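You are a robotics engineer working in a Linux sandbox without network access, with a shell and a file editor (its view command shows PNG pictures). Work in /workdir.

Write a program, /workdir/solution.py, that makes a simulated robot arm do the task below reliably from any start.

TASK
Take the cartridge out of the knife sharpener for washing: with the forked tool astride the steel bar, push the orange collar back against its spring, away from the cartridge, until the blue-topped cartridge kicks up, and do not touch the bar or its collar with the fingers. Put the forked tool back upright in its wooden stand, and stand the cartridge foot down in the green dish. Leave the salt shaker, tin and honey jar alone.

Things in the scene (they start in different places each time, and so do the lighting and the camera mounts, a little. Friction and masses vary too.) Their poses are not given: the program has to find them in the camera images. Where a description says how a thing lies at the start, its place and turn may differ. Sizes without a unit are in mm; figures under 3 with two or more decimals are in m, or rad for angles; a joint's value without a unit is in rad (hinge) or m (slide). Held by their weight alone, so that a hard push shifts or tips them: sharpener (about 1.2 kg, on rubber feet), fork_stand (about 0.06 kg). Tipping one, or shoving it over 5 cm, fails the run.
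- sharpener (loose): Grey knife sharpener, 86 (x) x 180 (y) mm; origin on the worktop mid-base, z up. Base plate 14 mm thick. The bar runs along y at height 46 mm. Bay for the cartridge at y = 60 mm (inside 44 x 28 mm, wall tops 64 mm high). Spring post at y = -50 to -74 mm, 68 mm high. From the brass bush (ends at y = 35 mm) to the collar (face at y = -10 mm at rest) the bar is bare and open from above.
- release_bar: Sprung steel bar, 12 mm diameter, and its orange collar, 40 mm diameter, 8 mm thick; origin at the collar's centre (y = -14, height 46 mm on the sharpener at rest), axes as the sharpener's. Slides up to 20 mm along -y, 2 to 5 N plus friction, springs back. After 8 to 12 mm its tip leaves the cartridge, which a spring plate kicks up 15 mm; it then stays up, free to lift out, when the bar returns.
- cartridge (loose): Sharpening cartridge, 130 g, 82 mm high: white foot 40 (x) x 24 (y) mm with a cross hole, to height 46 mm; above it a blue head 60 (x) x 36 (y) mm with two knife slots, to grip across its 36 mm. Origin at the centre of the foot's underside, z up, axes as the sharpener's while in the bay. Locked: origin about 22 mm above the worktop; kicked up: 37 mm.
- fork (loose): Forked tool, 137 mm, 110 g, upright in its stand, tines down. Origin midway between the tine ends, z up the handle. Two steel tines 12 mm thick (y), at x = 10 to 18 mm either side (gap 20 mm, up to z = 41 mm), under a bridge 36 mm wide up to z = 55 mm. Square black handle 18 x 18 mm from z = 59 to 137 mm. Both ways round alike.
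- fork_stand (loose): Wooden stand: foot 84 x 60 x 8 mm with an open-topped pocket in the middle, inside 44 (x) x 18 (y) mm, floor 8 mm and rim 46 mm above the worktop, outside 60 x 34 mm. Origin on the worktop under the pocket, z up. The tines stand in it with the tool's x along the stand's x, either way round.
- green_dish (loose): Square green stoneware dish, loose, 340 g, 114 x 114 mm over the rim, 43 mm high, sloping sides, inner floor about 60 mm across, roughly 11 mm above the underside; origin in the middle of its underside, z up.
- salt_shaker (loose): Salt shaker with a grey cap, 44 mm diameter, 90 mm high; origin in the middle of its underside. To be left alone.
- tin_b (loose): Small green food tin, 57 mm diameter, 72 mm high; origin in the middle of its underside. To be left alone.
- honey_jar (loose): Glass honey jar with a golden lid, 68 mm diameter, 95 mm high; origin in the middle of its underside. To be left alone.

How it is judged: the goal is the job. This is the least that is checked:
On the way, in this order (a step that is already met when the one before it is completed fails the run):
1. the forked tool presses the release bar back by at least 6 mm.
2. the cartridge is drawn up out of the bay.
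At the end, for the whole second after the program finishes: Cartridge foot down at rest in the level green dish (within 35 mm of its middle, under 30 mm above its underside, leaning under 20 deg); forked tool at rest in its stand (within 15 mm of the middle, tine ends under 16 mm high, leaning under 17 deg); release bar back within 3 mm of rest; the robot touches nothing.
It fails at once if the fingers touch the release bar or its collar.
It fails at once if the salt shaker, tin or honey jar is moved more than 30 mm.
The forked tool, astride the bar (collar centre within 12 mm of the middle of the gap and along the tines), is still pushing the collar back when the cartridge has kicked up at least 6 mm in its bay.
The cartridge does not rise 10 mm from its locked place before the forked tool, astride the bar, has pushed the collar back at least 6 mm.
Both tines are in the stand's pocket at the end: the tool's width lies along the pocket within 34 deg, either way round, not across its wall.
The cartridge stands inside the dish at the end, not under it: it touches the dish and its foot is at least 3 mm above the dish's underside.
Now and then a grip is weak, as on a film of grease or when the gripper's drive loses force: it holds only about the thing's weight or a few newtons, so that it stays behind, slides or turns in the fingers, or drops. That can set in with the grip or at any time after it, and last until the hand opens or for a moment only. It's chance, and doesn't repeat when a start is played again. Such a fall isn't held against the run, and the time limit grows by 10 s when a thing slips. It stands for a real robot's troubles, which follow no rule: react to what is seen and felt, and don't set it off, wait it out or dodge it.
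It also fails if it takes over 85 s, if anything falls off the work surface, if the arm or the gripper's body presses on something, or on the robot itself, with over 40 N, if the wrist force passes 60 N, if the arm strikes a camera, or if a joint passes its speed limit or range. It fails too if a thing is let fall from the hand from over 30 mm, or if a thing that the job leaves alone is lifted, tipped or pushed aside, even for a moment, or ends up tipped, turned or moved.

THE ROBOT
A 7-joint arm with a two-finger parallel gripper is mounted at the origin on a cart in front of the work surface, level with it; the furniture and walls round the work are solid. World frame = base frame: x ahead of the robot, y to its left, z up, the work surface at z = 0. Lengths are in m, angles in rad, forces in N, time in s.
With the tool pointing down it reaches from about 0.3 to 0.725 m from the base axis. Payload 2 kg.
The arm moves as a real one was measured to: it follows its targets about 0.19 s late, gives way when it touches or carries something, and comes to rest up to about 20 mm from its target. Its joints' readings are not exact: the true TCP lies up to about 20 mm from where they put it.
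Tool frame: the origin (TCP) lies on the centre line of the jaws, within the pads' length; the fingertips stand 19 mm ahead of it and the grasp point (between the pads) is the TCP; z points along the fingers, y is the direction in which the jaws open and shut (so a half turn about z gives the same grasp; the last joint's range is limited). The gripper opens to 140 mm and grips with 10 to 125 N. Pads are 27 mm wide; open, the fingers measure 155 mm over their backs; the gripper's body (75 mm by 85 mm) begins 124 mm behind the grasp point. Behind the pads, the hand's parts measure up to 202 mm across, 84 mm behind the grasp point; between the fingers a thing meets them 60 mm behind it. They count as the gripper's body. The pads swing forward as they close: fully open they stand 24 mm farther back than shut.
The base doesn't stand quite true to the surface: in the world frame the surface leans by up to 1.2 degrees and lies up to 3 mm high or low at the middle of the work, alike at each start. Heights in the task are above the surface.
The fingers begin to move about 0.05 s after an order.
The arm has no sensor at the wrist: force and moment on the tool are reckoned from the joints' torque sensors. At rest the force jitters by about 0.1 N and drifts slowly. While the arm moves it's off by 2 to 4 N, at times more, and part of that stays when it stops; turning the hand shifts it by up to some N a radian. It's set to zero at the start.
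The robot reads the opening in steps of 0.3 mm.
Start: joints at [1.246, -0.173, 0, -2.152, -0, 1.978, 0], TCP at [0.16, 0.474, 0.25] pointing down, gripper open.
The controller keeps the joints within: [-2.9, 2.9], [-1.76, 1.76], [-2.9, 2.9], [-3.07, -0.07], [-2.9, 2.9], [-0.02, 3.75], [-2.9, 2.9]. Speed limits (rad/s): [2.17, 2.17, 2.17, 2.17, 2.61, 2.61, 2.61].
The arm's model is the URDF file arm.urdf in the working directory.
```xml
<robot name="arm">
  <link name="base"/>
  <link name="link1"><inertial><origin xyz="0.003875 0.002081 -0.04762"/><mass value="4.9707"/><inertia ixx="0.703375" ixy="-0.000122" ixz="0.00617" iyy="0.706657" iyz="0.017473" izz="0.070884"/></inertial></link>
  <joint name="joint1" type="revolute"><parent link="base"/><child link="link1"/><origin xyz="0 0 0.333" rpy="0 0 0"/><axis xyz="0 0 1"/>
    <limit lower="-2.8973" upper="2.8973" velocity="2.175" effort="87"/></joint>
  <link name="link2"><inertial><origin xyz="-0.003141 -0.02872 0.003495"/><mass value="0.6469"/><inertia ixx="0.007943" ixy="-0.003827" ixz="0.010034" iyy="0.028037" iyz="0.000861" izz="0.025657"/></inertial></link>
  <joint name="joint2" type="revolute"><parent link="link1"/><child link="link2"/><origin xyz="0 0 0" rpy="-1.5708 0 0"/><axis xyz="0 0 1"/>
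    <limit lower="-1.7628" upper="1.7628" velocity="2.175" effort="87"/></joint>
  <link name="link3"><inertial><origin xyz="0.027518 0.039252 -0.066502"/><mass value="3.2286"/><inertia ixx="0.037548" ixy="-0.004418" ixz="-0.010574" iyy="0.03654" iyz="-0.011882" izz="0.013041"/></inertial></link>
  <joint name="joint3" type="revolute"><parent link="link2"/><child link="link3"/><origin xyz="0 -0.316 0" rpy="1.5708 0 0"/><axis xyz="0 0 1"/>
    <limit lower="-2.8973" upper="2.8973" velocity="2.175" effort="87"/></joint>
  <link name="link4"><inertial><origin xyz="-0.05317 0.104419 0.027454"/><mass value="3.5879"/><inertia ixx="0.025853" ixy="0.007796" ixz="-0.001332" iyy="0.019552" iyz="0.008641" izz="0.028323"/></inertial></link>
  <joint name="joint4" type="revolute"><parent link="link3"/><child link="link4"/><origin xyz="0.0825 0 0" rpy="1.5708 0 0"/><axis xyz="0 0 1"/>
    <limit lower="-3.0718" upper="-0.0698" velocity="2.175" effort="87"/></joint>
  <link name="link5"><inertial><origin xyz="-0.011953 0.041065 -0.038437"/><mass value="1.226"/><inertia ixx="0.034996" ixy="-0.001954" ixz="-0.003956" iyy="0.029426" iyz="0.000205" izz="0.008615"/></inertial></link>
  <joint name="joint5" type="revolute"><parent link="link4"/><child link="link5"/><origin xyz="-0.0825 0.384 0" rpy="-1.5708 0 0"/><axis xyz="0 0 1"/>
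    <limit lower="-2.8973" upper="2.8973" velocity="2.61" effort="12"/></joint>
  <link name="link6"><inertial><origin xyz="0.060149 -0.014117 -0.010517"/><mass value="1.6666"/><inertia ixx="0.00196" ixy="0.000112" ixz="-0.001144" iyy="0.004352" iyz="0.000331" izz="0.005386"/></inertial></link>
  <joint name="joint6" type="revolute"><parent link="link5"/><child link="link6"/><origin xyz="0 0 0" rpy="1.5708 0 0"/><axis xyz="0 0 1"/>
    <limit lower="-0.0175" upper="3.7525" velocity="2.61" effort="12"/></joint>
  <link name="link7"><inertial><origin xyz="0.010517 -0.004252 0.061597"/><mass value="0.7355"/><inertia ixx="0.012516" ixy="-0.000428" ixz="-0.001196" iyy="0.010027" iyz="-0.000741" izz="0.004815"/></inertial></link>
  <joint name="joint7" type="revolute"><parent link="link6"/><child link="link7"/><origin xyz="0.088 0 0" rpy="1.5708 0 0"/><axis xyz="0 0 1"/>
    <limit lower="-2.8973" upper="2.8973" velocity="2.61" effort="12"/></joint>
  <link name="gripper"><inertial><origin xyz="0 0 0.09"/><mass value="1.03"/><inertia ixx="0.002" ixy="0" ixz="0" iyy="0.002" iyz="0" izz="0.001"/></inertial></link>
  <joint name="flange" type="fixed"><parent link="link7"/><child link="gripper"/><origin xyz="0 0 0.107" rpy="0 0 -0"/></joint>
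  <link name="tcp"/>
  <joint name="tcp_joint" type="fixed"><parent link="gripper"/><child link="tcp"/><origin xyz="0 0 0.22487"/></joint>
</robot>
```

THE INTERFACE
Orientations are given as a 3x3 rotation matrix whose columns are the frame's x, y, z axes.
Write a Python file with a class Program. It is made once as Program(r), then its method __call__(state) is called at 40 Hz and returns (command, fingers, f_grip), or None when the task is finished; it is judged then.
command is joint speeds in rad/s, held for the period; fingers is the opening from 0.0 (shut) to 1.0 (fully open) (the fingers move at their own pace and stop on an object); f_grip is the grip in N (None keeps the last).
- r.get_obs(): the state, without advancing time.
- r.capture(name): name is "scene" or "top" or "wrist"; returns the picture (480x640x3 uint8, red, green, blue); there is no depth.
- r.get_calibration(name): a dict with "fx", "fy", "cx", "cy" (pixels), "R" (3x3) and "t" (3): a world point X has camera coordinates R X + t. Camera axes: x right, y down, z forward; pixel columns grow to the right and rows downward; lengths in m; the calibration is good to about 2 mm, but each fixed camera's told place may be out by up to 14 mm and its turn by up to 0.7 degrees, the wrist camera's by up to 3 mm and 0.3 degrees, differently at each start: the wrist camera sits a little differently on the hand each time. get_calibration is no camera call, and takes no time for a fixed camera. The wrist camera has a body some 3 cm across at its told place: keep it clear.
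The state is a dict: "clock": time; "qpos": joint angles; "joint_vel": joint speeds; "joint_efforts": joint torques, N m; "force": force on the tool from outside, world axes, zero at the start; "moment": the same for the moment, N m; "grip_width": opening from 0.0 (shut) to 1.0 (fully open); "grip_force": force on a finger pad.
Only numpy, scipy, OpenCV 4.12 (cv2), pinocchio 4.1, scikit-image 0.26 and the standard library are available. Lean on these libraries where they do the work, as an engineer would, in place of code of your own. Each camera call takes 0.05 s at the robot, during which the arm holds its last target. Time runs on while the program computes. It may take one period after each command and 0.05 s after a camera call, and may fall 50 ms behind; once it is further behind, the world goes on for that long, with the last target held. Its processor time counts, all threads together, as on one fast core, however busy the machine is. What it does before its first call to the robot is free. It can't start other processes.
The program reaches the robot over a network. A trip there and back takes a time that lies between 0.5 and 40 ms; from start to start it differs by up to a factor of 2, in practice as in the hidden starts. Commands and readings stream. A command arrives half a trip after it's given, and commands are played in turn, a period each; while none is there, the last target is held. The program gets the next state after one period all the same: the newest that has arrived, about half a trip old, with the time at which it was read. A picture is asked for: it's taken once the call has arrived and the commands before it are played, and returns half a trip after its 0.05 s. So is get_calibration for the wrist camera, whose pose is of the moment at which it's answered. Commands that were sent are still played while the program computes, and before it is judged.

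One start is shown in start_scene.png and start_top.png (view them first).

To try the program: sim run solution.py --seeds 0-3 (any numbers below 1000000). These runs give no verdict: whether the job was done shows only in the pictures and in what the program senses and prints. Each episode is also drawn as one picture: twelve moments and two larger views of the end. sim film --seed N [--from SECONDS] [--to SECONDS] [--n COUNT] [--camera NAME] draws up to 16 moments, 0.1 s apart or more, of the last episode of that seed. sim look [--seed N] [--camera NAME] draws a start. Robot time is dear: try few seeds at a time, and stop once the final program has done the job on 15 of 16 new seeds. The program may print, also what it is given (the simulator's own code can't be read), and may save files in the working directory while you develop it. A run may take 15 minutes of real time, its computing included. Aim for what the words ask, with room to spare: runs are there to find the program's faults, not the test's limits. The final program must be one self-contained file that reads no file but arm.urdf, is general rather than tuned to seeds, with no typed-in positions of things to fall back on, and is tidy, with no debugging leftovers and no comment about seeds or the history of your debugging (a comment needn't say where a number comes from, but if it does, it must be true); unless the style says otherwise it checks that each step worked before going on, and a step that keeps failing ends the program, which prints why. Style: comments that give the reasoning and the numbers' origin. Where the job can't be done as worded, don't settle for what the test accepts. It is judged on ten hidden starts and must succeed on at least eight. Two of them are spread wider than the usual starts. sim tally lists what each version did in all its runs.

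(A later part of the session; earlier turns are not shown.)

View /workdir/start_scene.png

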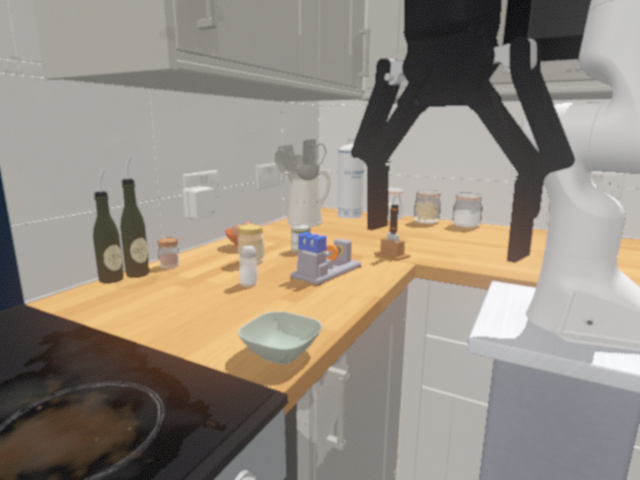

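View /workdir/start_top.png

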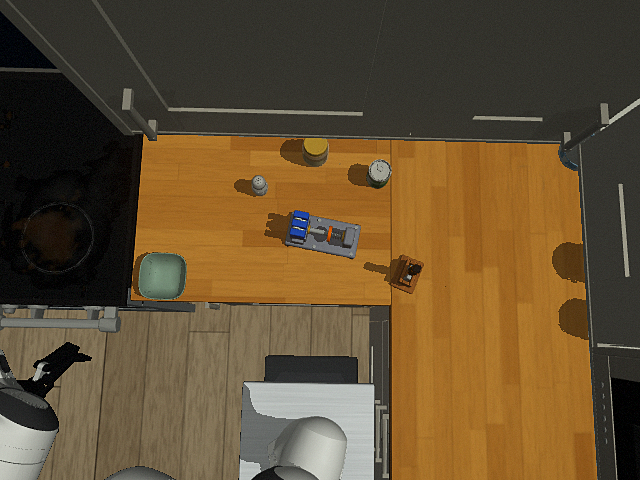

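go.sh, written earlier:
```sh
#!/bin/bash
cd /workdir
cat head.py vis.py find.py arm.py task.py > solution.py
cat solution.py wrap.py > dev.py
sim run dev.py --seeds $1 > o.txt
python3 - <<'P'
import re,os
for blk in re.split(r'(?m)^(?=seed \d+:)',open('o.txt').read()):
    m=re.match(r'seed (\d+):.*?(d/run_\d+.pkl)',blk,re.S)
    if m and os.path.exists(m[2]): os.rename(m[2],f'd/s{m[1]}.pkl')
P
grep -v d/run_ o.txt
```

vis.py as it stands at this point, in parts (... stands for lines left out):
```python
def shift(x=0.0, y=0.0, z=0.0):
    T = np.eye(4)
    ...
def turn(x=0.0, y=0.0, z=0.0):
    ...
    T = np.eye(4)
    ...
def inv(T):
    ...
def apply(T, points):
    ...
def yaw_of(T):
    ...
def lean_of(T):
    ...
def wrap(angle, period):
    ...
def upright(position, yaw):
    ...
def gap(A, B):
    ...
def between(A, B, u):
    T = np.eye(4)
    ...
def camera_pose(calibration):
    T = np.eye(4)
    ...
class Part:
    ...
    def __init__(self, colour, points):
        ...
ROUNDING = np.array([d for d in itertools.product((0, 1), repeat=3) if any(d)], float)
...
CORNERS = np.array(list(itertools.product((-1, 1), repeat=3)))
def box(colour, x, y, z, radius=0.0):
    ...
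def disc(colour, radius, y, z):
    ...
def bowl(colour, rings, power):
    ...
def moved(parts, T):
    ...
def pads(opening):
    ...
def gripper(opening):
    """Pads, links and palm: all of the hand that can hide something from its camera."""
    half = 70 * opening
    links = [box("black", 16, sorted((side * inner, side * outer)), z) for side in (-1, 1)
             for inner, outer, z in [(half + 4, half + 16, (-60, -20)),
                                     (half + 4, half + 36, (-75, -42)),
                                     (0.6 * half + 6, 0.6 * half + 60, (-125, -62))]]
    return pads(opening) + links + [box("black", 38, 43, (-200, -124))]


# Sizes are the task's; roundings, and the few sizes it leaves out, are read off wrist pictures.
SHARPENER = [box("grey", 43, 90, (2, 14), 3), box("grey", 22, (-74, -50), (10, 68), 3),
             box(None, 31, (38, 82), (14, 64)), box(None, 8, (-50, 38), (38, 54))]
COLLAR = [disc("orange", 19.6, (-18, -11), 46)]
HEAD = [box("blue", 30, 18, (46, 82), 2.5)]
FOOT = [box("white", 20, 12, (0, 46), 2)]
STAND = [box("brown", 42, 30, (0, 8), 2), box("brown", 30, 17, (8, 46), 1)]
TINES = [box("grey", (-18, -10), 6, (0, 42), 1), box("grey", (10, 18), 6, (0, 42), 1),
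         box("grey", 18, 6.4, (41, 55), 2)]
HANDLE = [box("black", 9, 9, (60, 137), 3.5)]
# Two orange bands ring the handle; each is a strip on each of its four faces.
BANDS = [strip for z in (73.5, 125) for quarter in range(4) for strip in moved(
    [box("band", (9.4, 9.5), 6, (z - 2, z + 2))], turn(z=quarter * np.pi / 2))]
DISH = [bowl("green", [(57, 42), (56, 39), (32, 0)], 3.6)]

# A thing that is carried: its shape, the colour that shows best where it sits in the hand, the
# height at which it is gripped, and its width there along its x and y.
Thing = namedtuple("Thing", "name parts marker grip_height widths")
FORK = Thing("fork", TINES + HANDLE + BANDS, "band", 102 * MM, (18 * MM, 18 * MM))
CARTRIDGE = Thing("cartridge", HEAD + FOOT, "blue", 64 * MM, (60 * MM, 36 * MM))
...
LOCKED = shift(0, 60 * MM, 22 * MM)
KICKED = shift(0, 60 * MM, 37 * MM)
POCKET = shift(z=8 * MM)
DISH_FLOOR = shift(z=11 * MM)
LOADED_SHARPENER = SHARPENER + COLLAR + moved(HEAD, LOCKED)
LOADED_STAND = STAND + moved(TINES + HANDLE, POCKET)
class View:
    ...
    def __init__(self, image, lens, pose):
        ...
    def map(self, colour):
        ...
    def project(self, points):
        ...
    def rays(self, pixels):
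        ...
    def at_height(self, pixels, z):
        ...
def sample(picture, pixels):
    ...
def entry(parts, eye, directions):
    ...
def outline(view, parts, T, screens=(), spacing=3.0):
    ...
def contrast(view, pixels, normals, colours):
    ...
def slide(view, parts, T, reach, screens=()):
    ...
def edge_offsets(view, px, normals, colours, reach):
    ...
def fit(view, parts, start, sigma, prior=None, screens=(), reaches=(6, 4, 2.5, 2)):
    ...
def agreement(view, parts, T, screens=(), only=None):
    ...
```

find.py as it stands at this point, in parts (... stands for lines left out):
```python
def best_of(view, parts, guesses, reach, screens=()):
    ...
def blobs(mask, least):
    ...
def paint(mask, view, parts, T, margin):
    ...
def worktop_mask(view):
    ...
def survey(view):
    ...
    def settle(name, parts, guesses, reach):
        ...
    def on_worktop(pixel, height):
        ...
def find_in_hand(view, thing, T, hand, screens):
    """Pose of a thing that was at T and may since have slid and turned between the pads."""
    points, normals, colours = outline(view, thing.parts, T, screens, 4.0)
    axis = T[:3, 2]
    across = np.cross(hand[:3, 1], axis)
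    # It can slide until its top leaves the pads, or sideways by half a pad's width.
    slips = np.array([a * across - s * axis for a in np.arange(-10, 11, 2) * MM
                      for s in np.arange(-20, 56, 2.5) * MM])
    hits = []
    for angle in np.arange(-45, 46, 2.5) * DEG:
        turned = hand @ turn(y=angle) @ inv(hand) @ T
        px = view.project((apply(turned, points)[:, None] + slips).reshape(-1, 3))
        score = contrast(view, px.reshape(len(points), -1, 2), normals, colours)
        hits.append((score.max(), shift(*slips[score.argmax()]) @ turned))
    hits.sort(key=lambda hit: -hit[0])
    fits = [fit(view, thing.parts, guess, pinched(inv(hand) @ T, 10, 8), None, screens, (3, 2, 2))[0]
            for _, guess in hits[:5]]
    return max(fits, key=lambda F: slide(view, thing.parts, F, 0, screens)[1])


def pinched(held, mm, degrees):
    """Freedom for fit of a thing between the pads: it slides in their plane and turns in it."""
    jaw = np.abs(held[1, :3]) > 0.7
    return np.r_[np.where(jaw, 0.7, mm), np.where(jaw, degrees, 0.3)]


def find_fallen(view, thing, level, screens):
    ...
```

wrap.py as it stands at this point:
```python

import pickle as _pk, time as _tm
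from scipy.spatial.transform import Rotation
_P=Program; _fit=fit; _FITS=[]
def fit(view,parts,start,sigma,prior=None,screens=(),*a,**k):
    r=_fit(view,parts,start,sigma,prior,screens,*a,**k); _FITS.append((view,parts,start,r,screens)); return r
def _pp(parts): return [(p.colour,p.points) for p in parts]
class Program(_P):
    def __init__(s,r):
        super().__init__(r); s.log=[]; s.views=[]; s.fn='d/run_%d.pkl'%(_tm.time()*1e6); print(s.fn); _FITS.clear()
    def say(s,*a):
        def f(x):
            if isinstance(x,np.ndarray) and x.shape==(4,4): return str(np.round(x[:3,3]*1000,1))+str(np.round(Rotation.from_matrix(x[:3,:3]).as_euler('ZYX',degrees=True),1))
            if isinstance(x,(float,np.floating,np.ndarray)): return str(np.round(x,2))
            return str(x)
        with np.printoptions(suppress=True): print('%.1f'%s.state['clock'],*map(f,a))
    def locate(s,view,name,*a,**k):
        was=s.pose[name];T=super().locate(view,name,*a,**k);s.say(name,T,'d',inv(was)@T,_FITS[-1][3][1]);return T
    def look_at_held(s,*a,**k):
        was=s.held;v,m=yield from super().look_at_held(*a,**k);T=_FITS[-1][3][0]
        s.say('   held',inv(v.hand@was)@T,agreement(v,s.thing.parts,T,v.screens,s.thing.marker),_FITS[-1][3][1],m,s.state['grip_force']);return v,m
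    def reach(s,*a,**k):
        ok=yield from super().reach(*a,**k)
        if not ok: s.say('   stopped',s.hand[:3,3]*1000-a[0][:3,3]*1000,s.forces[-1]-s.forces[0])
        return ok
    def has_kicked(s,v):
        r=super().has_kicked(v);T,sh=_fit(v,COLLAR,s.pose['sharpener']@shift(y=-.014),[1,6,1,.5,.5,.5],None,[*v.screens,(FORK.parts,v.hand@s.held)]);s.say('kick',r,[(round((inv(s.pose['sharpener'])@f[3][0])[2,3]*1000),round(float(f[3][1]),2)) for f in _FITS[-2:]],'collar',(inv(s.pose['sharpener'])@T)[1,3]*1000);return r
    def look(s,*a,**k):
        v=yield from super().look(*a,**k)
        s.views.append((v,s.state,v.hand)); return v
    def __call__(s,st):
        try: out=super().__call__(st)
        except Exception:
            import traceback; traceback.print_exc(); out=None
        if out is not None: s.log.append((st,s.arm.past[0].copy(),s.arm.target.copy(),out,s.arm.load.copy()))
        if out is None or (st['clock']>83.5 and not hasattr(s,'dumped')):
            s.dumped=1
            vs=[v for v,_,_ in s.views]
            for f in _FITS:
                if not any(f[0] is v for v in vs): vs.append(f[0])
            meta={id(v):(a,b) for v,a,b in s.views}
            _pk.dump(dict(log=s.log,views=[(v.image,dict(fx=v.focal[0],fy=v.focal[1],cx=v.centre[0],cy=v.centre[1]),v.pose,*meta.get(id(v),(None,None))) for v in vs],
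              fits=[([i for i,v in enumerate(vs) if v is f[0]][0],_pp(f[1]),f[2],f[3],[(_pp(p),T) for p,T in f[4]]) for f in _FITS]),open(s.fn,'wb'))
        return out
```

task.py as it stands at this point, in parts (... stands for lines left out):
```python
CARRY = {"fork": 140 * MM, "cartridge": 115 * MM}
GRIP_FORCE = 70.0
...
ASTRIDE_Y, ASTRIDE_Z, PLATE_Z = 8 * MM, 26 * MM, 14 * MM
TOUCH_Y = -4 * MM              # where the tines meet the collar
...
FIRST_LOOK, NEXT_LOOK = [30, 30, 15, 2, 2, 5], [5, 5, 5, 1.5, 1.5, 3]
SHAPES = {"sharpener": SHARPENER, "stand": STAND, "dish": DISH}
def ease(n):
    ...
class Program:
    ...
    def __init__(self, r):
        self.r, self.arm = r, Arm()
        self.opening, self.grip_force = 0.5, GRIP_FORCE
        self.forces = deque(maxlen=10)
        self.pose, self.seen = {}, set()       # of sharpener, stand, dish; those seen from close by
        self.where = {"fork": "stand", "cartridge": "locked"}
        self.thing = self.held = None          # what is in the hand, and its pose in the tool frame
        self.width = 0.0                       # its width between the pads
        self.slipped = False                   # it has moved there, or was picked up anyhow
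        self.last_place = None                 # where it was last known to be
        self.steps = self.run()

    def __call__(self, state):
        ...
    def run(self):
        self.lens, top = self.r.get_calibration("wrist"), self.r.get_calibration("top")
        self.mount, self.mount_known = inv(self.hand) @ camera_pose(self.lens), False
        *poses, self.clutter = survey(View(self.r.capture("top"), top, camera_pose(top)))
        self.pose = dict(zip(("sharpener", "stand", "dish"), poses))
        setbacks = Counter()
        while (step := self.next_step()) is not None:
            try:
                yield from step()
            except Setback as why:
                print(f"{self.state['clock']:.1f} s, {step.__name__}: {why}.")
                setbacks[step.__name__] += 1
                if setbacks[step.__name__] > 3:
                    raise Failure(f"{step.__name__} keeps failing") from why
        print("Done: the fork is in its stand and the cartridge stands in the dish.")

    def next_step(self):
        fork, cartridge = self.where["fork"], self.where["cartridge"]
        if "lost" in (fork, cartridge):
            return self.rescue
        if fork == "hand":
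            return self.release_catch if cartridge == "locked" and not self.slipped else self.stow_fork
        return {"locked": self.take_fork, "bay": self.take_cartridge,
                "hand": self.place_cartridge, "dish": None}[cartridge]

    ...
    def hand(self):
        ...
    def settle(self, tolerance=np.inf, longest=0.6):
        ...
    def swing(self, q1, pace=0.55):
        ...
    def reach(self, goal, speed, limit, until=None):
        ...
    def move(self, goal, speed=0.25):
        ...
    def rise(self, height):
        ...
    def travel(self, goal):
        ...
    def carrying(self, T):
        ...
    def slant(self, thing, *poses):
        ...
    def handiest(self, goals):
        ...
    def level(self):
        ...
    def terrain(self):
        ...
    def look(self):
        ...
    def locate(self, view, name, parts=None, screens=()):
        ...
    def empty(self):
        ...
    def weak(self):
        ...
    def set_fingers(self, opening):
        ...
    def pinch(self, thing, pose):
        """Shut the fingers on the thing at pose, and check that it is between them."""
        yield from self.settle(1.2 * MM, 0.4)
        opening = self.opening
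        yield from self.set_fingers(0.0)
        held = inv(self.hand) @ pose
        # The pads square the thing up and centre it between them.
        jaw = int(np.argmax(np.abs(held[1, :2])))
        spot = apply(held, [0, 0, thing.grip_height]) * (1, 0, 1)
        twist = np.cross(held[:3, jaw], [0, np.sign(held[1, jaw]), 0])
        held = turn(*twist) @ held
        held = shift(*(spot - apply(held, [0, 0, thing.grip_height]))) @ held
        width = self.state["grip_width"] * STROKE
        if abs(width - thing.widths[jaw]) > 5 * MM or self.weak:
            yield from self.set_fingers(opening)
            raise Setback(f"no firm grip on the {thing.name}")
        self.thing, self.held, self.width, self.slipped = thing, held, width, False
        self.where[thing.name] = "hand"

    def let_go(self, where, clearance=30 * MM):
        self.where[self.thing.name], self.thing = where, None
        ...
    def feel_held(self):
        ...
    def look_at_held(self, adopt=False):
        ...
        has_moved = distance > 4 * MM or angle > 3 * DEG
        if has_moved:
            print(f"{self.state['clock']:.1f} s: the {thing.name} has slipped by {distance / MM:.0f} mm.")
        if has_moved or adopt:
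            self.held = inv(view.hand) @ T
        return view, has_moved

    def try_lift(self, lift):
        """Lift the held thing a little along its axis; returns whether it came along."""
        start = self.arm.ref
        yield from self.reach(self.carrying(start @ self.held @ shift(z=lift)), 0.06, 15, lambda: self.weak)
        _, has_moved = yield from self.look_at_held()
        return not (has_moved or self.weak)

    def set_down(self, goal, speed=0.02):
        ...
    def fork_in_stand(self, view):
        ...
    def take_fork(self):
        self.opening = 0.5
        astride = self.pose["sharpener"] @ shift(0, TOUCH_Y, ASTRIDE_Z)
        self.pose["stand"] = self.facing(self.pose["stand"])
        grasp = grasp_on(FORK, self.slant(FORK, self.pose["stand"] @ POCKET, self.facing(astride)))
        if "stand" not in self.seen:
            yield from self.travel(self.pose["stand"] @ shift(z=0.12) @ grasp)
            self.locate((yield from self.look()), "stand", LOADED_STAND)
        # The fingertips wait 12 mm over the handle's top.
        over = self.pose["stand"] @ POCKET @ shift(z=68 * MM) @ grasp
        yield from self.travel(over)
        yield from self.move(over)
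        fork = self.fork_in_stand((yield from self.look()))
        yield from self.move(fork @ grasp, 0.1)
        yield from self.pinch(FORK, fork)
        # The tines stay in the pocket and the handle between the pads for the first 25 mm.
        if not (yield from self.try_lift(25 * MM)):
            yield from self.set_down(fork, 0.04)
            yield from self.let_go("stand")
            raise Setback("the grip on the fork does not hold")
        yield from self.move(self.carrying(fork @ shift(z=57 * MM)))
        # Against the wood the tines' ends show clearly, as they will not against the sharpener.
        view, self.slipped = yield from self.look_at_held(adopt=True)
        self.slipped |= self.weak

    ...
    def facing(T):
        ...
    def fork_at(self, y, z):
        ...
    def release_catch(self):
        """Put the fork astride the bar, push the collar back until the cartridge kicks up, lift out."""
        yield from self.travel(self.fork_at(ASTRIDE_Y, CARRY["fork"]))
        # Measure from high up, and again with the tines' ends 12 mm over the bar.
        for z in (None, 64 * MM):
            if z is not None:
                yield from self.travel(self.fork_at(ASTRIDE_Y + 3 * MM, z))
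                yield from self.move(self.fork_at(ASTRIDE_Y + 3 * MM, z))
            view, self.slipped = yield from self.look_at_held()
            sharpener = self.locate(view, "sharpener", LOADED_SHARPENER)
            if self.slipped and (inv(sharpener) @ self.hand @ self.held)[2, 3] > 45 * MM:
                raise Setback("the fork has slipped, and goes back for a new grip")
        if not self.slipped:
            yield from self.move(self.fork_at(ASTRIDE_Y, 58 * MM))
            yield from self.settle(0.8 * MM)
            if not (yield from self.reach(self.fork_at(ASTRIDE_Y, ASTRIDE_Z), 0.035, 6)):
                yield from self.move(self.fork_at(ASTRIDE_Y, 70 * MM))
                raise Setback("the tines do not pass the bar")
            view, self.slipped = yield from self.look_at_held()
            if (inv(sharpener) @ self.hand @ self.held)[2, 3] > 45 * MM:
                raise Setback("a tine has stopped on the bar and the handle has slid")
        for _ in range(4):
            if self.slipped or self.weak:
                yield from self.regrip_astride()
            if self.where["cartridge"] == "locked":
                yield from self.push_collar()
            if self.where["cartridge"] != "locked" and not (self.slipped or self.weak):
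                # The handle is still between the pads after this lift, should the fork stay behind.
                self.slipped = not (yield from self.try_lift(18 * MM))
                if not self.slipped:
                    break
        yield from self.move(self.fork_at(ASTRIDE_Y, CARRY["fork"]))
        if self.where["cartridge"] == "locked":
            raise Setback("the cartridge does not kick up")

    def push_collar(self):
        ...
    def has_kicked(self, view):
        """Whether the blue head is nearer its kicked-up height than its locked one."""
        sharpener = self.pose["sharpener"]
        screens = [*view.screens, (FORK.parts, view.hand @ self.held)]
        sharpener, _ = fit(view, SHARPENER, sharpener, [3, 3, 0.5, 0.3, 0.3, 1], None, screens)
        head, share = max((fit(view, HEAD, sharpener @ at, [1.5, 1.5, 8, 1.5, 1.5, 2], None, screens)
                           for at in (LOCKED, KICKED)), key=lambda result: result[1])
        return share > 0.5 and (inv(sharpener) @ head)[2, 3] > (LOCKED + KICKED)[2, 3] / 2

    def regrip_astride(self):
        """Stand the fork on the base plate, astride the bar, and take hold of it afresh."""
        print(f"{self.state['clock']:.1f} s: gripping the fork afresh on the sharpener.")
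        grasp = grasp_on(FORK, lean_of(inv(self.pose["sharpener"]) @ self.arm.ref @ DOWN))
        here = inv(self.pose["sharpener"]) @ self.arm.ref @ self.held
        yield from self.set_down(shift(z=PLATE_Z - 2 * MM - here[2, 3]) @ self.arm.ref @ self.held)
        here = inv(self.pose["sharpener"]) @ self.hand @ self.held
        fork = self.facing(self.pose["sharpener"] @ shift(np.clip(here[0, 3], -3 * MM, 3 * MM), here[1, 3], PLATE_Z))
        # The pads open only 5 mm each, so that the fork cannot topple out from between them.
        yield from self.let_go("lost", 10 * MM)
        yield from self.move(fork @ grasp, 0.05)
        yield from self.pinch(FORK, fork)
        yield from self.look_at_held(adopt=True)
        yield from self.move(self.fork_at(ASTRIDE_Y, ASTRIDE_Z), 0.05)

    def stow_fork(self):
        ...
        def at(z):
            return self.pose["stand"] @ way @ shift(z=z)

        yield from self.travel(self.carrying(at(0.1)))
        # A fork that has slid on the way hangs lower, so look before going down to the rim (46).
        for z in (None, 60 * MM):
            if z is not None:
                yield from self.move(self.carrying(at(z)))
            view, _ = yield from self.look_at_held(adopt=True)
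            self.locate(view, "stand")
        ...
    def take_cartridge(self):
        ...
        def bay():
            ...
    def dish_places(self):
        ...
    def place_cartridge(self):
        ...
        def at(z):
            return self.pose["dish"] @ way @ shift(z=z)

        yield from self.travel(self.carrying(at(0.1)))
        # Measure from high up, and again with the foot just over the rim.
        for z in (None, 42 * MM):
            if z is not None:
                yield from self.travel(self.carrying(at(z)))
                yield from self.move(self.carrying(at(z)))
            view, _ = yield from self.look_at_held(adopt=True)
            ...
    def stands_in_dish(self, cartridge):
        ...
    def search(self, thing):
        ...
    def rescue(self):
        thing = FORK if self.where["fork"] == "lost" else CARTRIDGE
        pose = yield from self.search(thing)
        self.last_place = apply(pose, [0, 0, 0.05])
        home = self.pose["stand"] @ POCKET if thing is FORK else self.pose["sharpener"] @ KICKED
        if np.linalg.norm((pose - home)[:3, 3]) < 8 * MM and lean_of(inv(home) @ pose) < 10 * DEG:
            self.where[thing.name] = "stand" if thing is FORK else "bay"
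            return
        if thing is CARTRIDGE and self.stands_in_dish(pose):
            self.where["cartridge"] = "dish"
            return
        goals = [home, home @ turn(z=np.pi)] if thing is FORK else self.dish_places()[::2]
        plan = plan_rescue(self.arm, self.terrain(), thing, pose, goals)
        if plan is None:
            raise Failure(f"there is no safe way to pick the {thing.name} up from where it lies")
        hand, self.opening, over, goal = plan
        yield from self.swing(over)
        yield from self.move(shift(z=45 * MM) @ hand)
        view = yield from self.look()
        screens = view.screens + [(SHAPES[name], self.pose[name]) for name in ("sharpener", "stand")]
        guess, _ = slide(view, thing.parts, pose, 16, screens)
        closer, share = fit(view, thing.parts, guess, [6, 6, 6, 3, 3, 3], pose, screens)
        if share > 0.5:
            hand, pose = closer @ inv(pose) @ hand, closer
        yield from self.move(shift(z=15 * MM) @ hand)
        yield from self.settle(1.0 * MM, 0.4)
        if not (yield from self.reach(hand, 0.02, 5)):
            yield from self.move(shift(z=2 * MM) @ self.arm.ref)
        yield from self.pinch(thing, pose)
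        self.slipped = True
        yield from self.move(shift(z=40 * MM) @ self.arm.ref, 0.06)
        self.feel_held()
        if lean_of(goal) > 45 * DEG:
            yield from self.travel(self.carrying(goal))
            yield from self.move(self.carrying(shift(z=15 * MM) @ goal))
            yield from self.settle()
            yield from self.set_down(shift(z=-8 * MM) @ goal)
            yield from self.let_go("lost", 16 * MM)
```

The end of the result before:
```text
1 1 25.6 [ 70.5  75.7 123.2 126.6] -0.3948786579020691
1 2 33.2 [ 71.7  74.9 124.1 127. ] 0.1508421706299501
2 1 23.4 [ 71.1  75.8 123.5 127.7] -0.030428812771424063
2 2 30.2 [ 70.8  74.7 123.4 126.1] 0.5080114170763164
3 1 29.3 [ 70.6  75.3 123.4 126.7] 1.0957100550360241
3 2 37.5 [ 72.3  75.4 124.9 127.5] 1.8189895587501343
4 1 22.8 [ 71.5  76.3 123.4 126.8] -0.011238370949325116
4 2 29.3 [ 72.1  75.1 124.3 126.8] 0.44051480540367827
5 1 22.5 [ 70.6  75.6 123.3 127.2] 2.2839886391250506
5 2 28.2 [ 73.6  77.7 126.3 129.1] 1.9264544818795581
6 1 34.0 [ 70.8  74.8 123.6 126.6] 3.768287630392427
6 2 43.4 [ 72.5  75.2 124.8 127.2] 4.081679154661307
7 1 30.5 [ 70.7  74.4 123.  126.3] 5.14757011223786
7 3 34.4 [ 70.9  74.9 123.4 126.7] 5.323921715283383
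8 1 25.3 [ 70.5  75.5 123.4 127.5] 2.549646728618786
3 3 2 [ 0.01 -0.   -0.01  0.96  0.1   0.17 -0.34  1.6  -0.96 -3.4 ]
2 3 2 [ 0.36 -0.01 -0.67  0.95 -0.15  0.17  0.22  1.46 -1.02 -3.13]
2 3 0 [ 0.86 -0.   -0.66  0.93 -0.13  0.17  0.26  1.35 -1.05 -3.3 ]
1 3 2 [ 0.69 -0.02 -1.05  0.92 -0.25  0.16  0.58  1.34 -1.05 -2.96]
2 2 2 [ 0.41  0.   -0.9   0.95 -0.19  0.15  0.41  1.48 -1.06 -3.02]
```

```bash
cd /workdir; python3 - <<'E'
s=open('vis.py').read()
s=s.replace('box("grey", 43, 90, (2, 14), 3)','box("grey", 43, 90, (2, 14), 2)').replace('disc("orange", 19.6, (-18, -11), 46)','disc("orange", 19.4, (-18, -11), 46)')
s=s.replace('HANDLE = [box("black", 9, 9, (60, 137), 3.5)]','HANDLE = [box("black", 9, 9, (60, 137), 3.5), box("black", 8, 7, (54, 64), 3)]')
s=s.replace('''BANDS = [strip for z in (73.5, 125) for quarter in range(4) for strip in moved(
    [box("band", (9.4, 9.5), 6, (z - 2, z + 2))], turn(z=quarter * np.pi / 2))]''','''BANDS = [strip for z in ((71.8, 75), (124.2, 126.9)) for quarter in range(4)
         for strip in moved([box("band", (9.3, 9.4), 9.1, z)], turn(z=quarter * np.pi / 2))]''')
open('vis.py','w').write(s)
s=open('find.py').read()
a=s.index('    hits.sort(key=lambda hit: -hit[0])');b=s.index('def pinched')
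s=s[:a]+'''
    def refine(guess, degrees):
        F, _ = fit(view, thing.parts, guess, pinched(inv(hand) @ T, 10, degrees), None, screens, (3, 2, 2))
        return slide(view, thing.parts, F, 0, screens)

    # Seen nearly end on, a turn looks much like a slide. A thing that hangs below the pads has
    # little cause to turn, so a turn is believed only if it explains the picture clearly better.
    slid = refine(hits[len(hits) // 2][1], 0.3)
    hits.sort(key=lambda hit: -hit[0])
    turned = max((refine(guess, 3) for _, guess in hits[:5]), key=lambda result: result[1])
    return turned[0] if turned[1] > 1.12 * slid[1] else slid[0]


def landmarks(view, thing, T, screens):
    """Pixels and normals of the held thing's marker edges that any slip in the pads would move."""
    points, normals, colours = outline(view, thing.parts, T, screens, 2.0)
    use = (colours == thing.marker) & (np.abs(normals[:, 1]) > 0.8)
    if not use.any():
        return np.zeros((0, 2)), np.zeros((0, 2))
    px, normals = view.project(apply(T, points[use])), normals[use]
    offset, weight, _ = edge_offsets(view, px, normals, colours[use], 4)
    return (px + offset[:, None] * normals)[weight > 0.5], normals[weight > 0.5]


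def landmarks_stay(view, thing, pixels, normals):
    """Whether the edges are still there; 1.3 pixels is under 1 mm across, 3 mm along the thing."""
    if len(pixels) < 8:
        return False
    offset, weight, _ = edge_offsets(view, pixels, normals, np.full(len(pixels), thing.marker), 3)
    return np.mean((np.abs(offset) < 1.3) & (weight > 0.3)) > 0.7


'''+s[b:]
open('find.py','w').write(s)
s=open('task.py').read()
a=s.index('    def look_at_held(');b=s.index('    def try_lift')
s=s[:a]+'''    def look_at_held(self, doubt=None):
        """A picture, and whether the held thing has moved since the last; self.held follows it.

        With doubt (mm, degrees) its pose is refined by up to about that much even if it has not.
        """
        self.feel_held()
        view = yield from self.look()
        self.feel_held()
        thing, was = self.thing, view.hand @ self.held
        T, has_moved = was, False
        if not landmarks_stay(view, thing, *self.marks):
            T = find_in_hand(view, thing, was, view.hand, view.screens)
            self.marks = landmarks(view, thing, T, view.screens)
            if len(self.marks[0]) < 8:
                raise Setback(f"the {thing.name} is not to be made out in the hand")
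            distance, angle = gap(T, was)
            has_moved = distance > 3 * MM or angle > 2.5 * DEG
            if has_moved:
                self.report(f"the {thing.name} has slipped by {distance / MM:.0f} mm")
        elif doubt is not None:
            T, _ = fit(view, thing.parts, was, pinched(self.held, *doubt), None, view.screens, (5, 3, 2, 2))
        self.held = inv(view.hand) @ T
        return view, has_moved

'''+s[b:]
s=s.replace('''        self.where[thing.name] = "hand"
''','''        self.where[thing.name] = "hand"
        view = yield from self.look()
        self.marks = landmarks(view, thing, view.hand @ held, view.screens)
''')
s=s.replace('''        view, self.slipped = yield from self.look_at_held(adopt=True)
        self.slipped |= self.weak''','''        _, has_moved = yield from self.look_at_held((1.5, 0.5))
        self.slipped = has_moved or self.weak''')
s=s.replace('''        yield from self.look_at_held(adopt=True)
        yield from self.move(self.fork_at(ASTRIDE_Y, ASTRIDE_Z), 0.05)''','''        yield from self.look_at_held((2, 0.3))
        yield from self.move(self.fork_at(ASTRIDE_Y, ASTRIDE_Z), 0.05)''')
s=s.replace('''            view, _ = yield from self.look_at_held(adopt=True)
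            self.locate(view, "stand")''','''            view, _ = yield from self.look_at_held((1, 0.3) if z is None else None)
            self.locate(view, "stand")''')
s=s.replace("look_at_held(adopt=True)","look_at_held()")
s=s.replace('''        yield from self.move(shift(z=40 * MM) @ self.arm.ref, 0.06)
        self.feel_held()
''','''        yield from self.move(shift(z=40 * MM) @ self.arm.ref, 0.06)
        if lean_of(goal) < 45 * DEG:
            yield from self.look_at_held((4, 3))
        self.feel_held()
''')
s=s.replace('''print(f"{self.state['clock']:.1f} s, {step.__name__}: {why}.")''','''self.report(f"{step.__name__}: {why}")''').replace('''print(f"{self.state['clock']:.1f} s: gripping the fork afresh on the sharpener.")''','''self.report("gripping the fork afresh on the sharpener")''')
s=s.replace('''    def next_step(''','''    def report(self, news):
        print(f"{self.state['clock']:.1f} s: {news}.")

    def next_step(''')
s=s.replace("        self.slipped = False    ","        self.marks = None                      # where its edges were in the last picture\n        self.slipped = False    ")
s=s.replace("self.set_down(fork, 0.04)","self.set_down(fork @ shift(z=-MM))")
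s=s.replace('''        """Whether the blue head is nearer its kicked-up height than its locked one."""''','''        """Whether the blue head has risen. From this close both heights read about 3 mm low."""''').replace("> (LOCKED + KICKED)[2, 3] / 2","> (LOCKED + KICKED)[2, 3] / 2 - 2 * MM")
open('task.py','w').write(s)
s=open('wrap.py').read()
a=s.index("        was=s.held;v,m=");b=s.index("    def reach(")
s=s[:a]+'''        was=s.held;mk=s.marks;v,m=yield from super().look_at_held(*a,**k)
        o,w,_=edge_offsets(v,*mk,np.full(len(mk[0]),s.thing.marker),3) if len(mk[0]) else (np.zeros(1),np.zeros(1),0)
        _FITS.append((v,s.thing.parts,v.hand@was,(v.hand@s.held,0),v.screens))
        s.say('   held',inv(was)@s.held,len(o),np.mean((abs(o)<1.3)&(w>.3)),np.percentile(abs(o),80),m,s.state['grip_force']);return v,m
'''+s[b:]
open('wrap.py','w').write(s)
E
./go.sh 7 touch.py; ./go.sh 9-12
```

```text
seed 7: ran (40.97 s, 0.21 s of it while the program computed)
  peaks (forces smoothed over 0.04 s; joint_speed as a share of its limit): {'wrist_N': 4.97, 'joint_speed': 0.55}
  printed:
    1.6 stand [585.9 337.    4.4][-7.1 -1.9  0.3] d [19.8  2.5  4.4][ 1.4 -1.9  0.3] 0.98
    2.4 stand [583.6 337.6   5.3][-6.9 -2.1  0.2] d [-2.3  0.3  0.9][ 0.2 -0.2 -0.1] 1.0
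    4.5    held [-0. -0. -0.][-0.  0.  0.] 56 1.0 0.11 False 68.15
    5.2    held [-0.8 -0.4 -0.5][-0.  -0.3 -0.1] 56 1.0 0.12 False 68.14
    7.8    held [-0. -0.  0.][ 0.  0. -0.] 56 1.0 0.19 False 68.09
    7.8 sharpener [431.7 101.4   4.1][-8.7 -2.4  1.5] d [-3.2 -2.3 -0.3][ 1.9 -2.4  1.5] 0.97
    8.8    held [-0. -0.  0.][0. 0. 0.] 56 0.98 0.19 False 67.98
    8.8 sharpener [429.3 104.5   4. ][-8.5 -2.3  1.3] d [-2.8  2.8 -0.1][ 0.2  0.2 -0.2] 0.94
    10.9    held [ 0. -0. -0.][-0.  0.  0.] 56 1.0 0.14 False 67.99
    12.5    stopped [-3.36  0.15 -1.84] [-2.2   0.29  0.4 ]
    12.5 TOUCH x [ 5.2  7.3 24.3][ 0.   0.2 -0.2]
    14.2    stopped [ 4.22 -0.23  1.8 ] [ 0.68 -1.4  -0.42]
    14.2 TOUCH x [-4.2  8.8 27.6][-0.  -0.3  0.2]
    16.4    stopped [0.35 0.15 5.89] [ 0.34 -0.84  2.1 ]
    16.4 TOUCH z [ 0.7  8.3 10.9][ 0.  -0.1  0. ]
    18.8    held [-0.  0.  0.][ 0.  0. -0.] 56 1.0 0.22 False 68.19
    18.8 kick True [(36, 0.94), (36, 0.94)] collar -14.88
    20.1    held [0. 0. 0.][-0.  0. -0.] 56 1.0 0.17 False 68.42
    22.7    held [ 0.1 -0.  -0. ][-0.1 -0.  -0.1] 56 1.0 0.16 False 68.45
    22.7 stand [586.4 336.1   4.6][-6.9 -2.4  0.2] d [ 2.9 -1.1 -0.8][-0.  -0.4 -0. ] 1.0
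    23.8    held [0. 0. 0.][0. 0. 0.] 56 1.0 0.14 False 68.4
    23.8 stand [583.2 338.    5.1][-6.9 -2.2  0.1] d [-3.4  1.5  0.7][ 0.   0.3 -0.1] 1.0
    26.3    stopped [ 0.41 -0.1   1.5 ] [-1.2   0.09  8.28]
    26.5    held [-0. -0.  0.][-0.  0.  0.] 56 1.0 0.14 False 68.39
    27.8 stand [584.  337.3   4.9][-7.  -2.2  0.1] d [ 0.9 -0.6 -0.3][-0.1 -0.1  0. ] 1.0
    30.0 sharpener [431.9 104.8   4.4][-8.5 -1.7  2.7] d [2.5 0.6 0.3][-0.   0.6  1.4] 0.92
    31.8    held [-0. -0.  0.][0. 0. 0.] 27 1.0 0.11 False 69.23
    32.7    held [-0.  0.  0.][ 0.  0. -0.] 27 1.0 0.17 False 69.14
    35.7    held [-0.  0.  0.][ 0.  0. -0.] 27 1.0 0.37 False 69.05
    35.7 dish [ 419.6 -391.2    2.4][-39.   -1.9  -1.2] d [ -1.3 -27.   -2.1][ 1.8 -1.9 -1.2] 1.0
    37.1    held [-0.  0.  0.][-0.  0. -0.] 27 1.0 0.16 False 69.11
    37.1 dish [ 419.7 -388.4    2.3][-38.8  -2.8  -1.5] d [-1.7  2.2  0. ][ 0.2 -0.9 -0.2] 1.0
    38.4    stopped [ 0.24  0.26 11.03] [-1.56  0.8   7.05]
    Done: the fork is in its stand and the cartridge stands in the dish.
seed 7 drawn, picture: /workdir/pics/film_45_7.png
1 run
seed 9: ran (38.71 s, 0.31 s of it while the program computed)
  peaks (forces smoothed over 0.04 s; joint_speed as a share of its limit): {'wrist_N': 6.08, 'joint_speed': 0.55}
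  printed:
    3.6 stand [ 344.3 -380.5   -3.1][ 0.7 -0.3 -2.1] d [ -7.6 -28.8  -3.1][ 1.5 -0.3 -2.1] 0.95
    4.8 stand [ 344.1 -378.4   -2.5][ 0.9 -0.6 -2.1] d [-0.1  2.   0.7][ 0.3 -0.2 -0. ] 1.0
    6.9    held [-0.  0. -0.][0. 0. 0.] 58 0.98 0.16 False 67.96
    7.7    held [ 0.8 -0.   0.3][-0. -0. -0.] 58 0.98 0.16 False 67.97
    10.6    held [ 0. -0.  0.][ 0.  0. -0.] 58 0.98 0.17 False 67.96
    10.6 sharpener [554.8  -2.6   2.1][12.9 -1.3 -0.9] d [12.8 10.1  5.2][ 1.9 -1.3 -0.9] 0.88
    12.1    held [-0. -0.  0.][-0.  0. -0.] 58 0.98 0.26 False 67.96
    12.1 sharpener [554.    0.6   4.7][13.2 -1.7 -0.4] d [0.1 3.2 2.7][ 0.2 -0.4  0.5] 0.92
    13.8    held [-0.  0.  0.][0. 0. 0.] 58 0.98 0.26 False 67.96
    15.7    held [-0.  0.  0.][ 0.  0. -0.] 58 0.98 0.29 False 67.99
    15.7 kick True [(33, 0.89), (34, 0.89)] collar -14.92
    16.9    held [-0.  0.  0.][-0.  0. -0.] 58 0.98 0.19 False 68.39
    20.0    held [ 0.2 -0.  -0.1][-0.  -0.1 -0. ] 58 0.98 0.14 False 68.41
    20.0 stand [ 343.1 -382.    -3.1][-0.4 -0.8 -2.1] d [-1.  -3.5 -0.7][-1.4 -0.2  0. ] 1.0
    21.0    held [-0. -0.  0.][ 0.  0. -0.] 58 0.98 0.12 False 68.42
    21.0 stand [ 343.8 -378.8   -2.3][-0.3 -0.7 -2.3] d [0.7 3.2 0.9][ 0.1  0.2 -0.2] 1.0
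    23.9    held [0. 0. 0.][-0.  0. -0.] 58 0.98 0.16 False 68.55
    25.2 stand [ 343.7 -379.5   -2.4][-0.4 -0.7 -2.3] d [-0.1 -0.7 -0.2][-0.  -0.1  0.1] 0.99
    28.4 sharpener [555.4   3.3   7.1][13.5 -1.   1.3] d [2.  2.3 2.4][0.4 0.7 1.7] 0.93
    30.2    held [ 0. -0.  0.][ 0.  0. -0.] 27 1.0 0.05 False 68.35
    31.0    held [-0.  0. -0.][ 0.  0. -0.] 27 0.93 0.08 False 68.65
    33.2    held [-0.3 -0.2 -0.6][-0.1 -0.  -0. ] 27 0.59 0.48 False 68.64
    33.2 dish [429.9 307.8   3.5][12.5 -1.7 -0.1] d [13.7 23.   6.6][ 2.3 -1.7 -0.1] 1.0
    34.7    held [-0. -0.  0.][ 0.  0. -0.] 12 1.0 0.07 False 68.63
    34.7 dish [429.5 309.5   3.8][12.3 -2.8  0.1] d [-0.1  1.8  0.2][-0.2 -1.1  0.2] 1.0
    36.1    stopped [0.18 0.11 8.48] [0.27 0.42 3.59]
    Done: the fork is in its stand and the cartridge stands in the dish.
seed 10: ran (42.46 s, 0.27 s of it while the program computed)
  peaks (forces smoothed over 0.04 s; joint_speed as a share of its limit): {'wrist_N': 6.6, 'joint_speed': 0.55}
  printed:
    3.6 stand [ 352.2 -364.8   -1.6][16.5 -0.3 -2.4] d [  0.9 -30.1  -1.6][ 2.1 -0.3 -2.4] 0.97
    4.8 stand [ 351.5 -363.2   -0.9][16.6 -0.2 -2.5] d [-0.3  1.7  0.8][ 0.2  0.  -0.1] 1.0
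    6.2    stopped [  0.5   -1.42 -24.38] [-0.84  0.3  -0.26]
    6.4    held [-0.  0.  0.][-0.  0.  0.] 54 1.0 0.31 False 3.47
    7.2 s: take_fork: the grip on the fork does not hold.
    8.1 stand [ 352.1 -363.9   -1.4][16.8 -0.6 -2.2] d [ 0.4 -0.7 -0.5][ 0.2 -0.4  0.3] 1.0
    10.3    held [-0.  0. -0.][ 0.  0. -0.] 56 1.0 0.15 False 67.95
    11.0    held [ 1.  -0.   0.1][ 0.  -0.3 -0.1] 56 1.0 0.17 False 67.96
    14.1    held [-0.  0.  0.][ 0.  0. -0.] 56 1.0 0.18 False 67.95
    14.1 sharpener [ 497.6 -118.8    1.6][-12.2  -2.    0.1] d [ 5.4 10.7  3.2][ 2.3 -2.   0.1] 0.97
    15.1    held [0. 0. 0.][ 0.  0. -0.] 56 1.0 0.17 False 67.95
    15.1 sharpener [ 497.6 -115.5    3.5][-12.   -2.3   0.2] d [-0.7  3.2  1.9][ 0.1 -0.2  0.1] 0.95
    17.3    held [-0. -0. -0.][-0.  0.  0.] 56 1.0 0.18 False 67.95
    19.2    held [0. 0. 0.][0. 0. 0.] 56 0.98 0.18 False 68.15
    19.2 kick True [(33, 0.92), (34, 0.92)] collar -15.72
    20.4    held [ 0.  0. -0.][-0.  0. -0.] 56 1.0 0.19 False 68.49
    23.5    held [ 0.3  0.1 -0.1][ 0.  -0.1 -0. ] 56 1.0 0.16 False 68.42
    23.5 stand [ 352.8 -371.1   -2.2][16.8 -0.7 -2.3] d [-1.4 -7.1 -1. ][-0.1 -0.2 -0.1] 1.0
    24.6    held [0. 0. 0.][-0.  0. -0.] 56 1.0 0.16 False 68.41
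    24.6 stand [ 352.8 -367.9   -1.6][16.9 -0.6 -2.4] d [0.9 3.  0.7][ 0.2  0.1 -0.1] 1.0
    27.1    stopped [0.13 0.15 2.18] [-2.47  1.14  9.36]
    27.3    held [-0. -0.  0.][ 0.  0. -0.] 56 1.0 0.17 False 68.64
    28.6 stand [ 352.8 -369.1   -1.8][16.9 -0.3 -2.4] d [-0.4 -1.2 -0.3][-0.   0.3 -0. ] 0.99
    32.0 sharpener [ 499.6 -112.9    5.8][-11.8  -1.2   1.8] d [1.6 3.  2.3][0.3 1.1 1.6] 0.89
    33.9    held [-0. -0.  0.][ 0.  0. -0.] 27 1.0 0.09 False 68.83
    34.6    held [ 0.  0. -0.][ 0.  0. -0.] 27 1.0 0.16 False 68.82
    37.2    held [ 0. -0. -0.][-0.  0.  0.] 27 1.0 0.58 False 68.84
    37.2 dish [539.7 355.    4.5][34.8 -1.7 -1.2] d [21.8 14.6  6.1][ 2.6 -1.7 -1.2] 1.0
    38.6    held [-0.  0.  0.][ 0.  0. -0.] 27 1.0 0.57 False 68.77
    38.6 dish [539.  355.9   5.6][35.  -2.2 -2.4] d [-0.   1.2  1.2][ 0.2 -0.6 -1.2] 1.0
    39.9    stopped [-0.67  0.8   9.15] [-1.69  0.08  3.43]
    Done: the fork is in its stand and the cartridge stands in the dish.
seed 11: ran (40.74 s, 0.28 s of it while the program computed)
  peaks (forces smoothed over 0.04 s; joint_speed as a share of its limit): {'wrist_N': 7.57, 'joint_speed': 0.55}
  printed:
    3.7 stand [ 343.8 -367.9   -1.2][-4.4 -1.  -1.8] d [ 23.1 -17.7  -1.2][ 1.1 -1.  -1.8] 0.97
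    4.9 stand [ 344.  -367.1   -0.4][-4.1 -1.  -1.7] d [0.1 0.8 0.8][0.3 0.  0.1] 0.99
    7.1    held [0. 0. 0.][-0.  0. -0.] 55 1.0 0.14 False 68.09
    7.8    held [0.6 0.4 0.5][-0.  -0.3  0. ] 55 1.0 0.14 False 68.09
    10.6    held [ 0.  0. -0.][-0.  0.  0.] 55 1.0 0.23 False 10.04
    10.6 sharpener [497.2 -56.2   3.1][-16.9  -2.2   1.1] d [ 8.5 12.4  4.3][ 1.8 -2.2  1.1] 0.96
    11.7    held [ 0. -0.  0.][ 0.  0. -0.] 55 1.0 0.24 False 10.04
    11.7 sharpener [496.7 -53.7   4.4][-16.7  -2.6   1.2] d [-1.1  2.3  1.2][ 0.2 -0.4  0.1] 0.96
    13.8    held [0. 0. 0.][-0.  0.  0.] 55 1.0 0.26 False 10.03
    13.8 s: gripping the fork afresh on the sharpener.
    16.0    held [-1.2  0.   0.7][0.  0.1 0. ] 55 1.0 0.12 False 68.03
    18.3    held [ 0. -0.  0.][-0.  0. -0.] 55 0.96 0.22 False 68.15
    18.3 kick True [(33, 0.92), (35, 0.92)] collar -15.57
    19.5    held [ 0. -0.  0.][ 0.  0. -0.] 55 1.0 0.11 False 68.41
    22.4    held [0.2 0.1 0. ][-0.  -0.1 -0.1] 55 0.98 0.13 False 68.44
    22.4 stand [ 343.1 -369.2   -1. ][-4.4 -1.1 -1.8] d [-0.7 -2.1 -0.6][-0.3 -0.1 -0.1] 1.0
    23.5    held [-0.  0.  0.][-0.  0.  0.] 55 0.98 0.12 False 68.43
    23.5 stand [ 343.7 -366.3   -0.8][-4.2 -1.1 -1.7] d [0.3 2.9 0.2][0.3 0.  0.1] 1.0
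    25.9    stopped [ 0.12 -0.14  4.62] [-6.02  5.47 23.62]
    26.1    held [-0. -0. -0.][ 0.  0. -0.] 55 0.98 0.14 False 68.68
    27.4 stand [ 343.7 -367.2   -1.1][-4.2 -1.1 -1.5] d [ 0.1 -0.9 -0.3][-0.1 -0.   0.2] 0.99
    30.6 sharpener [498.5 -50.9   5.9][-16.5  -1.6   2.4] d [1.  3.2 1.4][0.2 1.  1.3] 0.91
    32.5    held [-0.  0.  0.][-0.  0.  0.] 27 1.0 0.07 False 69.22
    33.3    held [-0. -0.  0.][-0.  0.  0.] 27 1.0 0.11 False 69.1
    35.6    held [ 0. -0.  0.][ 0.  0. -0.] 27 1.0 0.31 False 69.17
    35.6 dish [550.4 306.1   5.6][-47.5  -1.1   1.9] d [-6.1 25.4  6.8][ 1.7 -1.1  1.9] 1.0
    36.9    held [ 0. -0.  0.][0. 0. 0.] 27 1.0 0.38 False 69.12
    36.9 dish [549.7 306.8   6.1][-47.6  -2.    2.3] d [-1.  -0.   0.5][-0.  -0.9  0.4] 1.0
    38.2    stopped [-0.21  0.14 10.86] [-2.01  0.48  7.11]
    Done: the fork is in its stand and the cartridge stands in the dish.
seed 12: ran (37.83 s, 0.41 s of it while the program computed)
  peaks (forces smoothed over 0.04 s; joint_speed as a share of its limit): {'wrist_N': 6.23, 'joint_speed': 0.55}
  printed:
    3.4 stand [ 374.8 -317.1   -1.7][-21.2  -1.4  -1.2] d [ 22.3 -25.5  -1.7][ 2.2 -1.4 -1.2] 0.97
    4.6 stand [ 374.2 -315.7   -1.1][-21.1  -2.1  -1.2] d [-1.1  1.1  0.7][ 0.1 -0.7  0.1] 1.0
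    6.7    held [-0. -0. -0.][-0.  0. -0.] 56 1.0 0.08 False 67.98
    7.4    held [-0.7 -0.2  0.9][ 0.  -0.1 -0.1] 56 1.0 0.08 False 67.98
    10.2    held [-0.  0. -0.][-0.  0.  0.] 56 1.0 0.08 False 67.96
    10.2 sharpener [537.   30.9   3.7][-11.   -2.2   0.6] d [ 3.1 14.7  5.5][ 2.2 -2.2  0.6] 0.97
    11.7    held [-0.  0.  0.][0. 0. 0.] 56 1.0 0.09 False 67.98
    11.7 sharpener [536.2  34.    5.5][-10.9  -2.3   0.8] d [-1.3  2.9  1.8][ 0.1 -0.2  0.3] 0.96
    13.9    held [ 0. -0.  0.][-0.  0.  0.] 56 1.0 0.08 False 67.97
    15.8    held [ 0. -0.  0.][-0.  0.  0.] 56 1.0 0.09 False 68.15
    15.8 kick True [(33, 0.9), (34, 0.9)] collar -15.58
    17.1    held [-0. -0. -0.][ 0.  0. -0.] 56 1.0 0.09 False 68.43
    20.0    held [ 0. -0. -0.][-0.  -0.  -0.1] 56 1.0 0.09 False 68.45
    20.0 stand [ 372.8 -318.8   -1.3][-20.5  -2.2  -1.3] d [-0.2 -3.3 -0.2][ 0.6 -0.1 -0.1] 1.0
    21.1    held [-0.  0.  0.][0. 0. 0.] 56 1.0 0.08 False 68.46
    21.1 stand [ 373.2 -315.4   -0.2][-20.4  -2.   -1.6] d [-0.8  3.3  1.2][ 0.1  0.2 -0.3] 1.0
    23.1    stopped [ 0.07 -0.22  2.42] [-3.02  2.49 20.11]
    23.3    held [-0. -0. -0.][-0.  0.  0.] 56 1.0 0.08 False 68.6
    24.6 stand [ 373.2 -316.3   -0.8][-20.5  -2.   -1.3] d [ 0.3 -0.9 -0.7][-0.1  0.   0.2] 1.0
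    27.7 sharpener [537.2  37.2   7.7][-10.4  -1.4   2.3] d [0.5 3.4 2.1][0.4 1.  1.5] 0.9
    29.5    held [-0.  0. -0.][-0.  0.  0.] 27 1.0 0.1 False 69.21
    30.3    held [ 0. -0. -0.][-0.  0. -0.] 27 1.0 0.11 False 69.13
    32.5    held [-0. -0. -0.][ 0.  0. -0.] 27 1.0 0.11 False 69.15
    32.5 dish [529.6 368.4   5.9][31.9 -3.  -0.2] d [17.1 19.1  7.6][ 2.2 -3.  -0.2] 1.0
    33.9    held [ 0. -0. -0.][-0.  0. -0.] 27 1.0 0.12 False 69.11
    33.9 dish [528.3 369.8   7.8][31.9 -3.8 -0.9] d [-0.2  1.9  2. ][ 0.  -0.7 -0.7] 1.0
    35.2    stopped [-0.02  0.54 10.19] [-1.55 -0.64  4.03]
    Done: the fork is in its stand and the cartridge stands in the dish.
seed 9 drawn, picture: /workdir/pics/film_49_9.png
seed 10 drawn, picture: /workdir/pics/film_49_10.png
seed 11 drawn, picture: /workdir/pics/film_49_11.png
seed 12 drawn, picture: /workdir/pics/film_49_12.png
4 run
```

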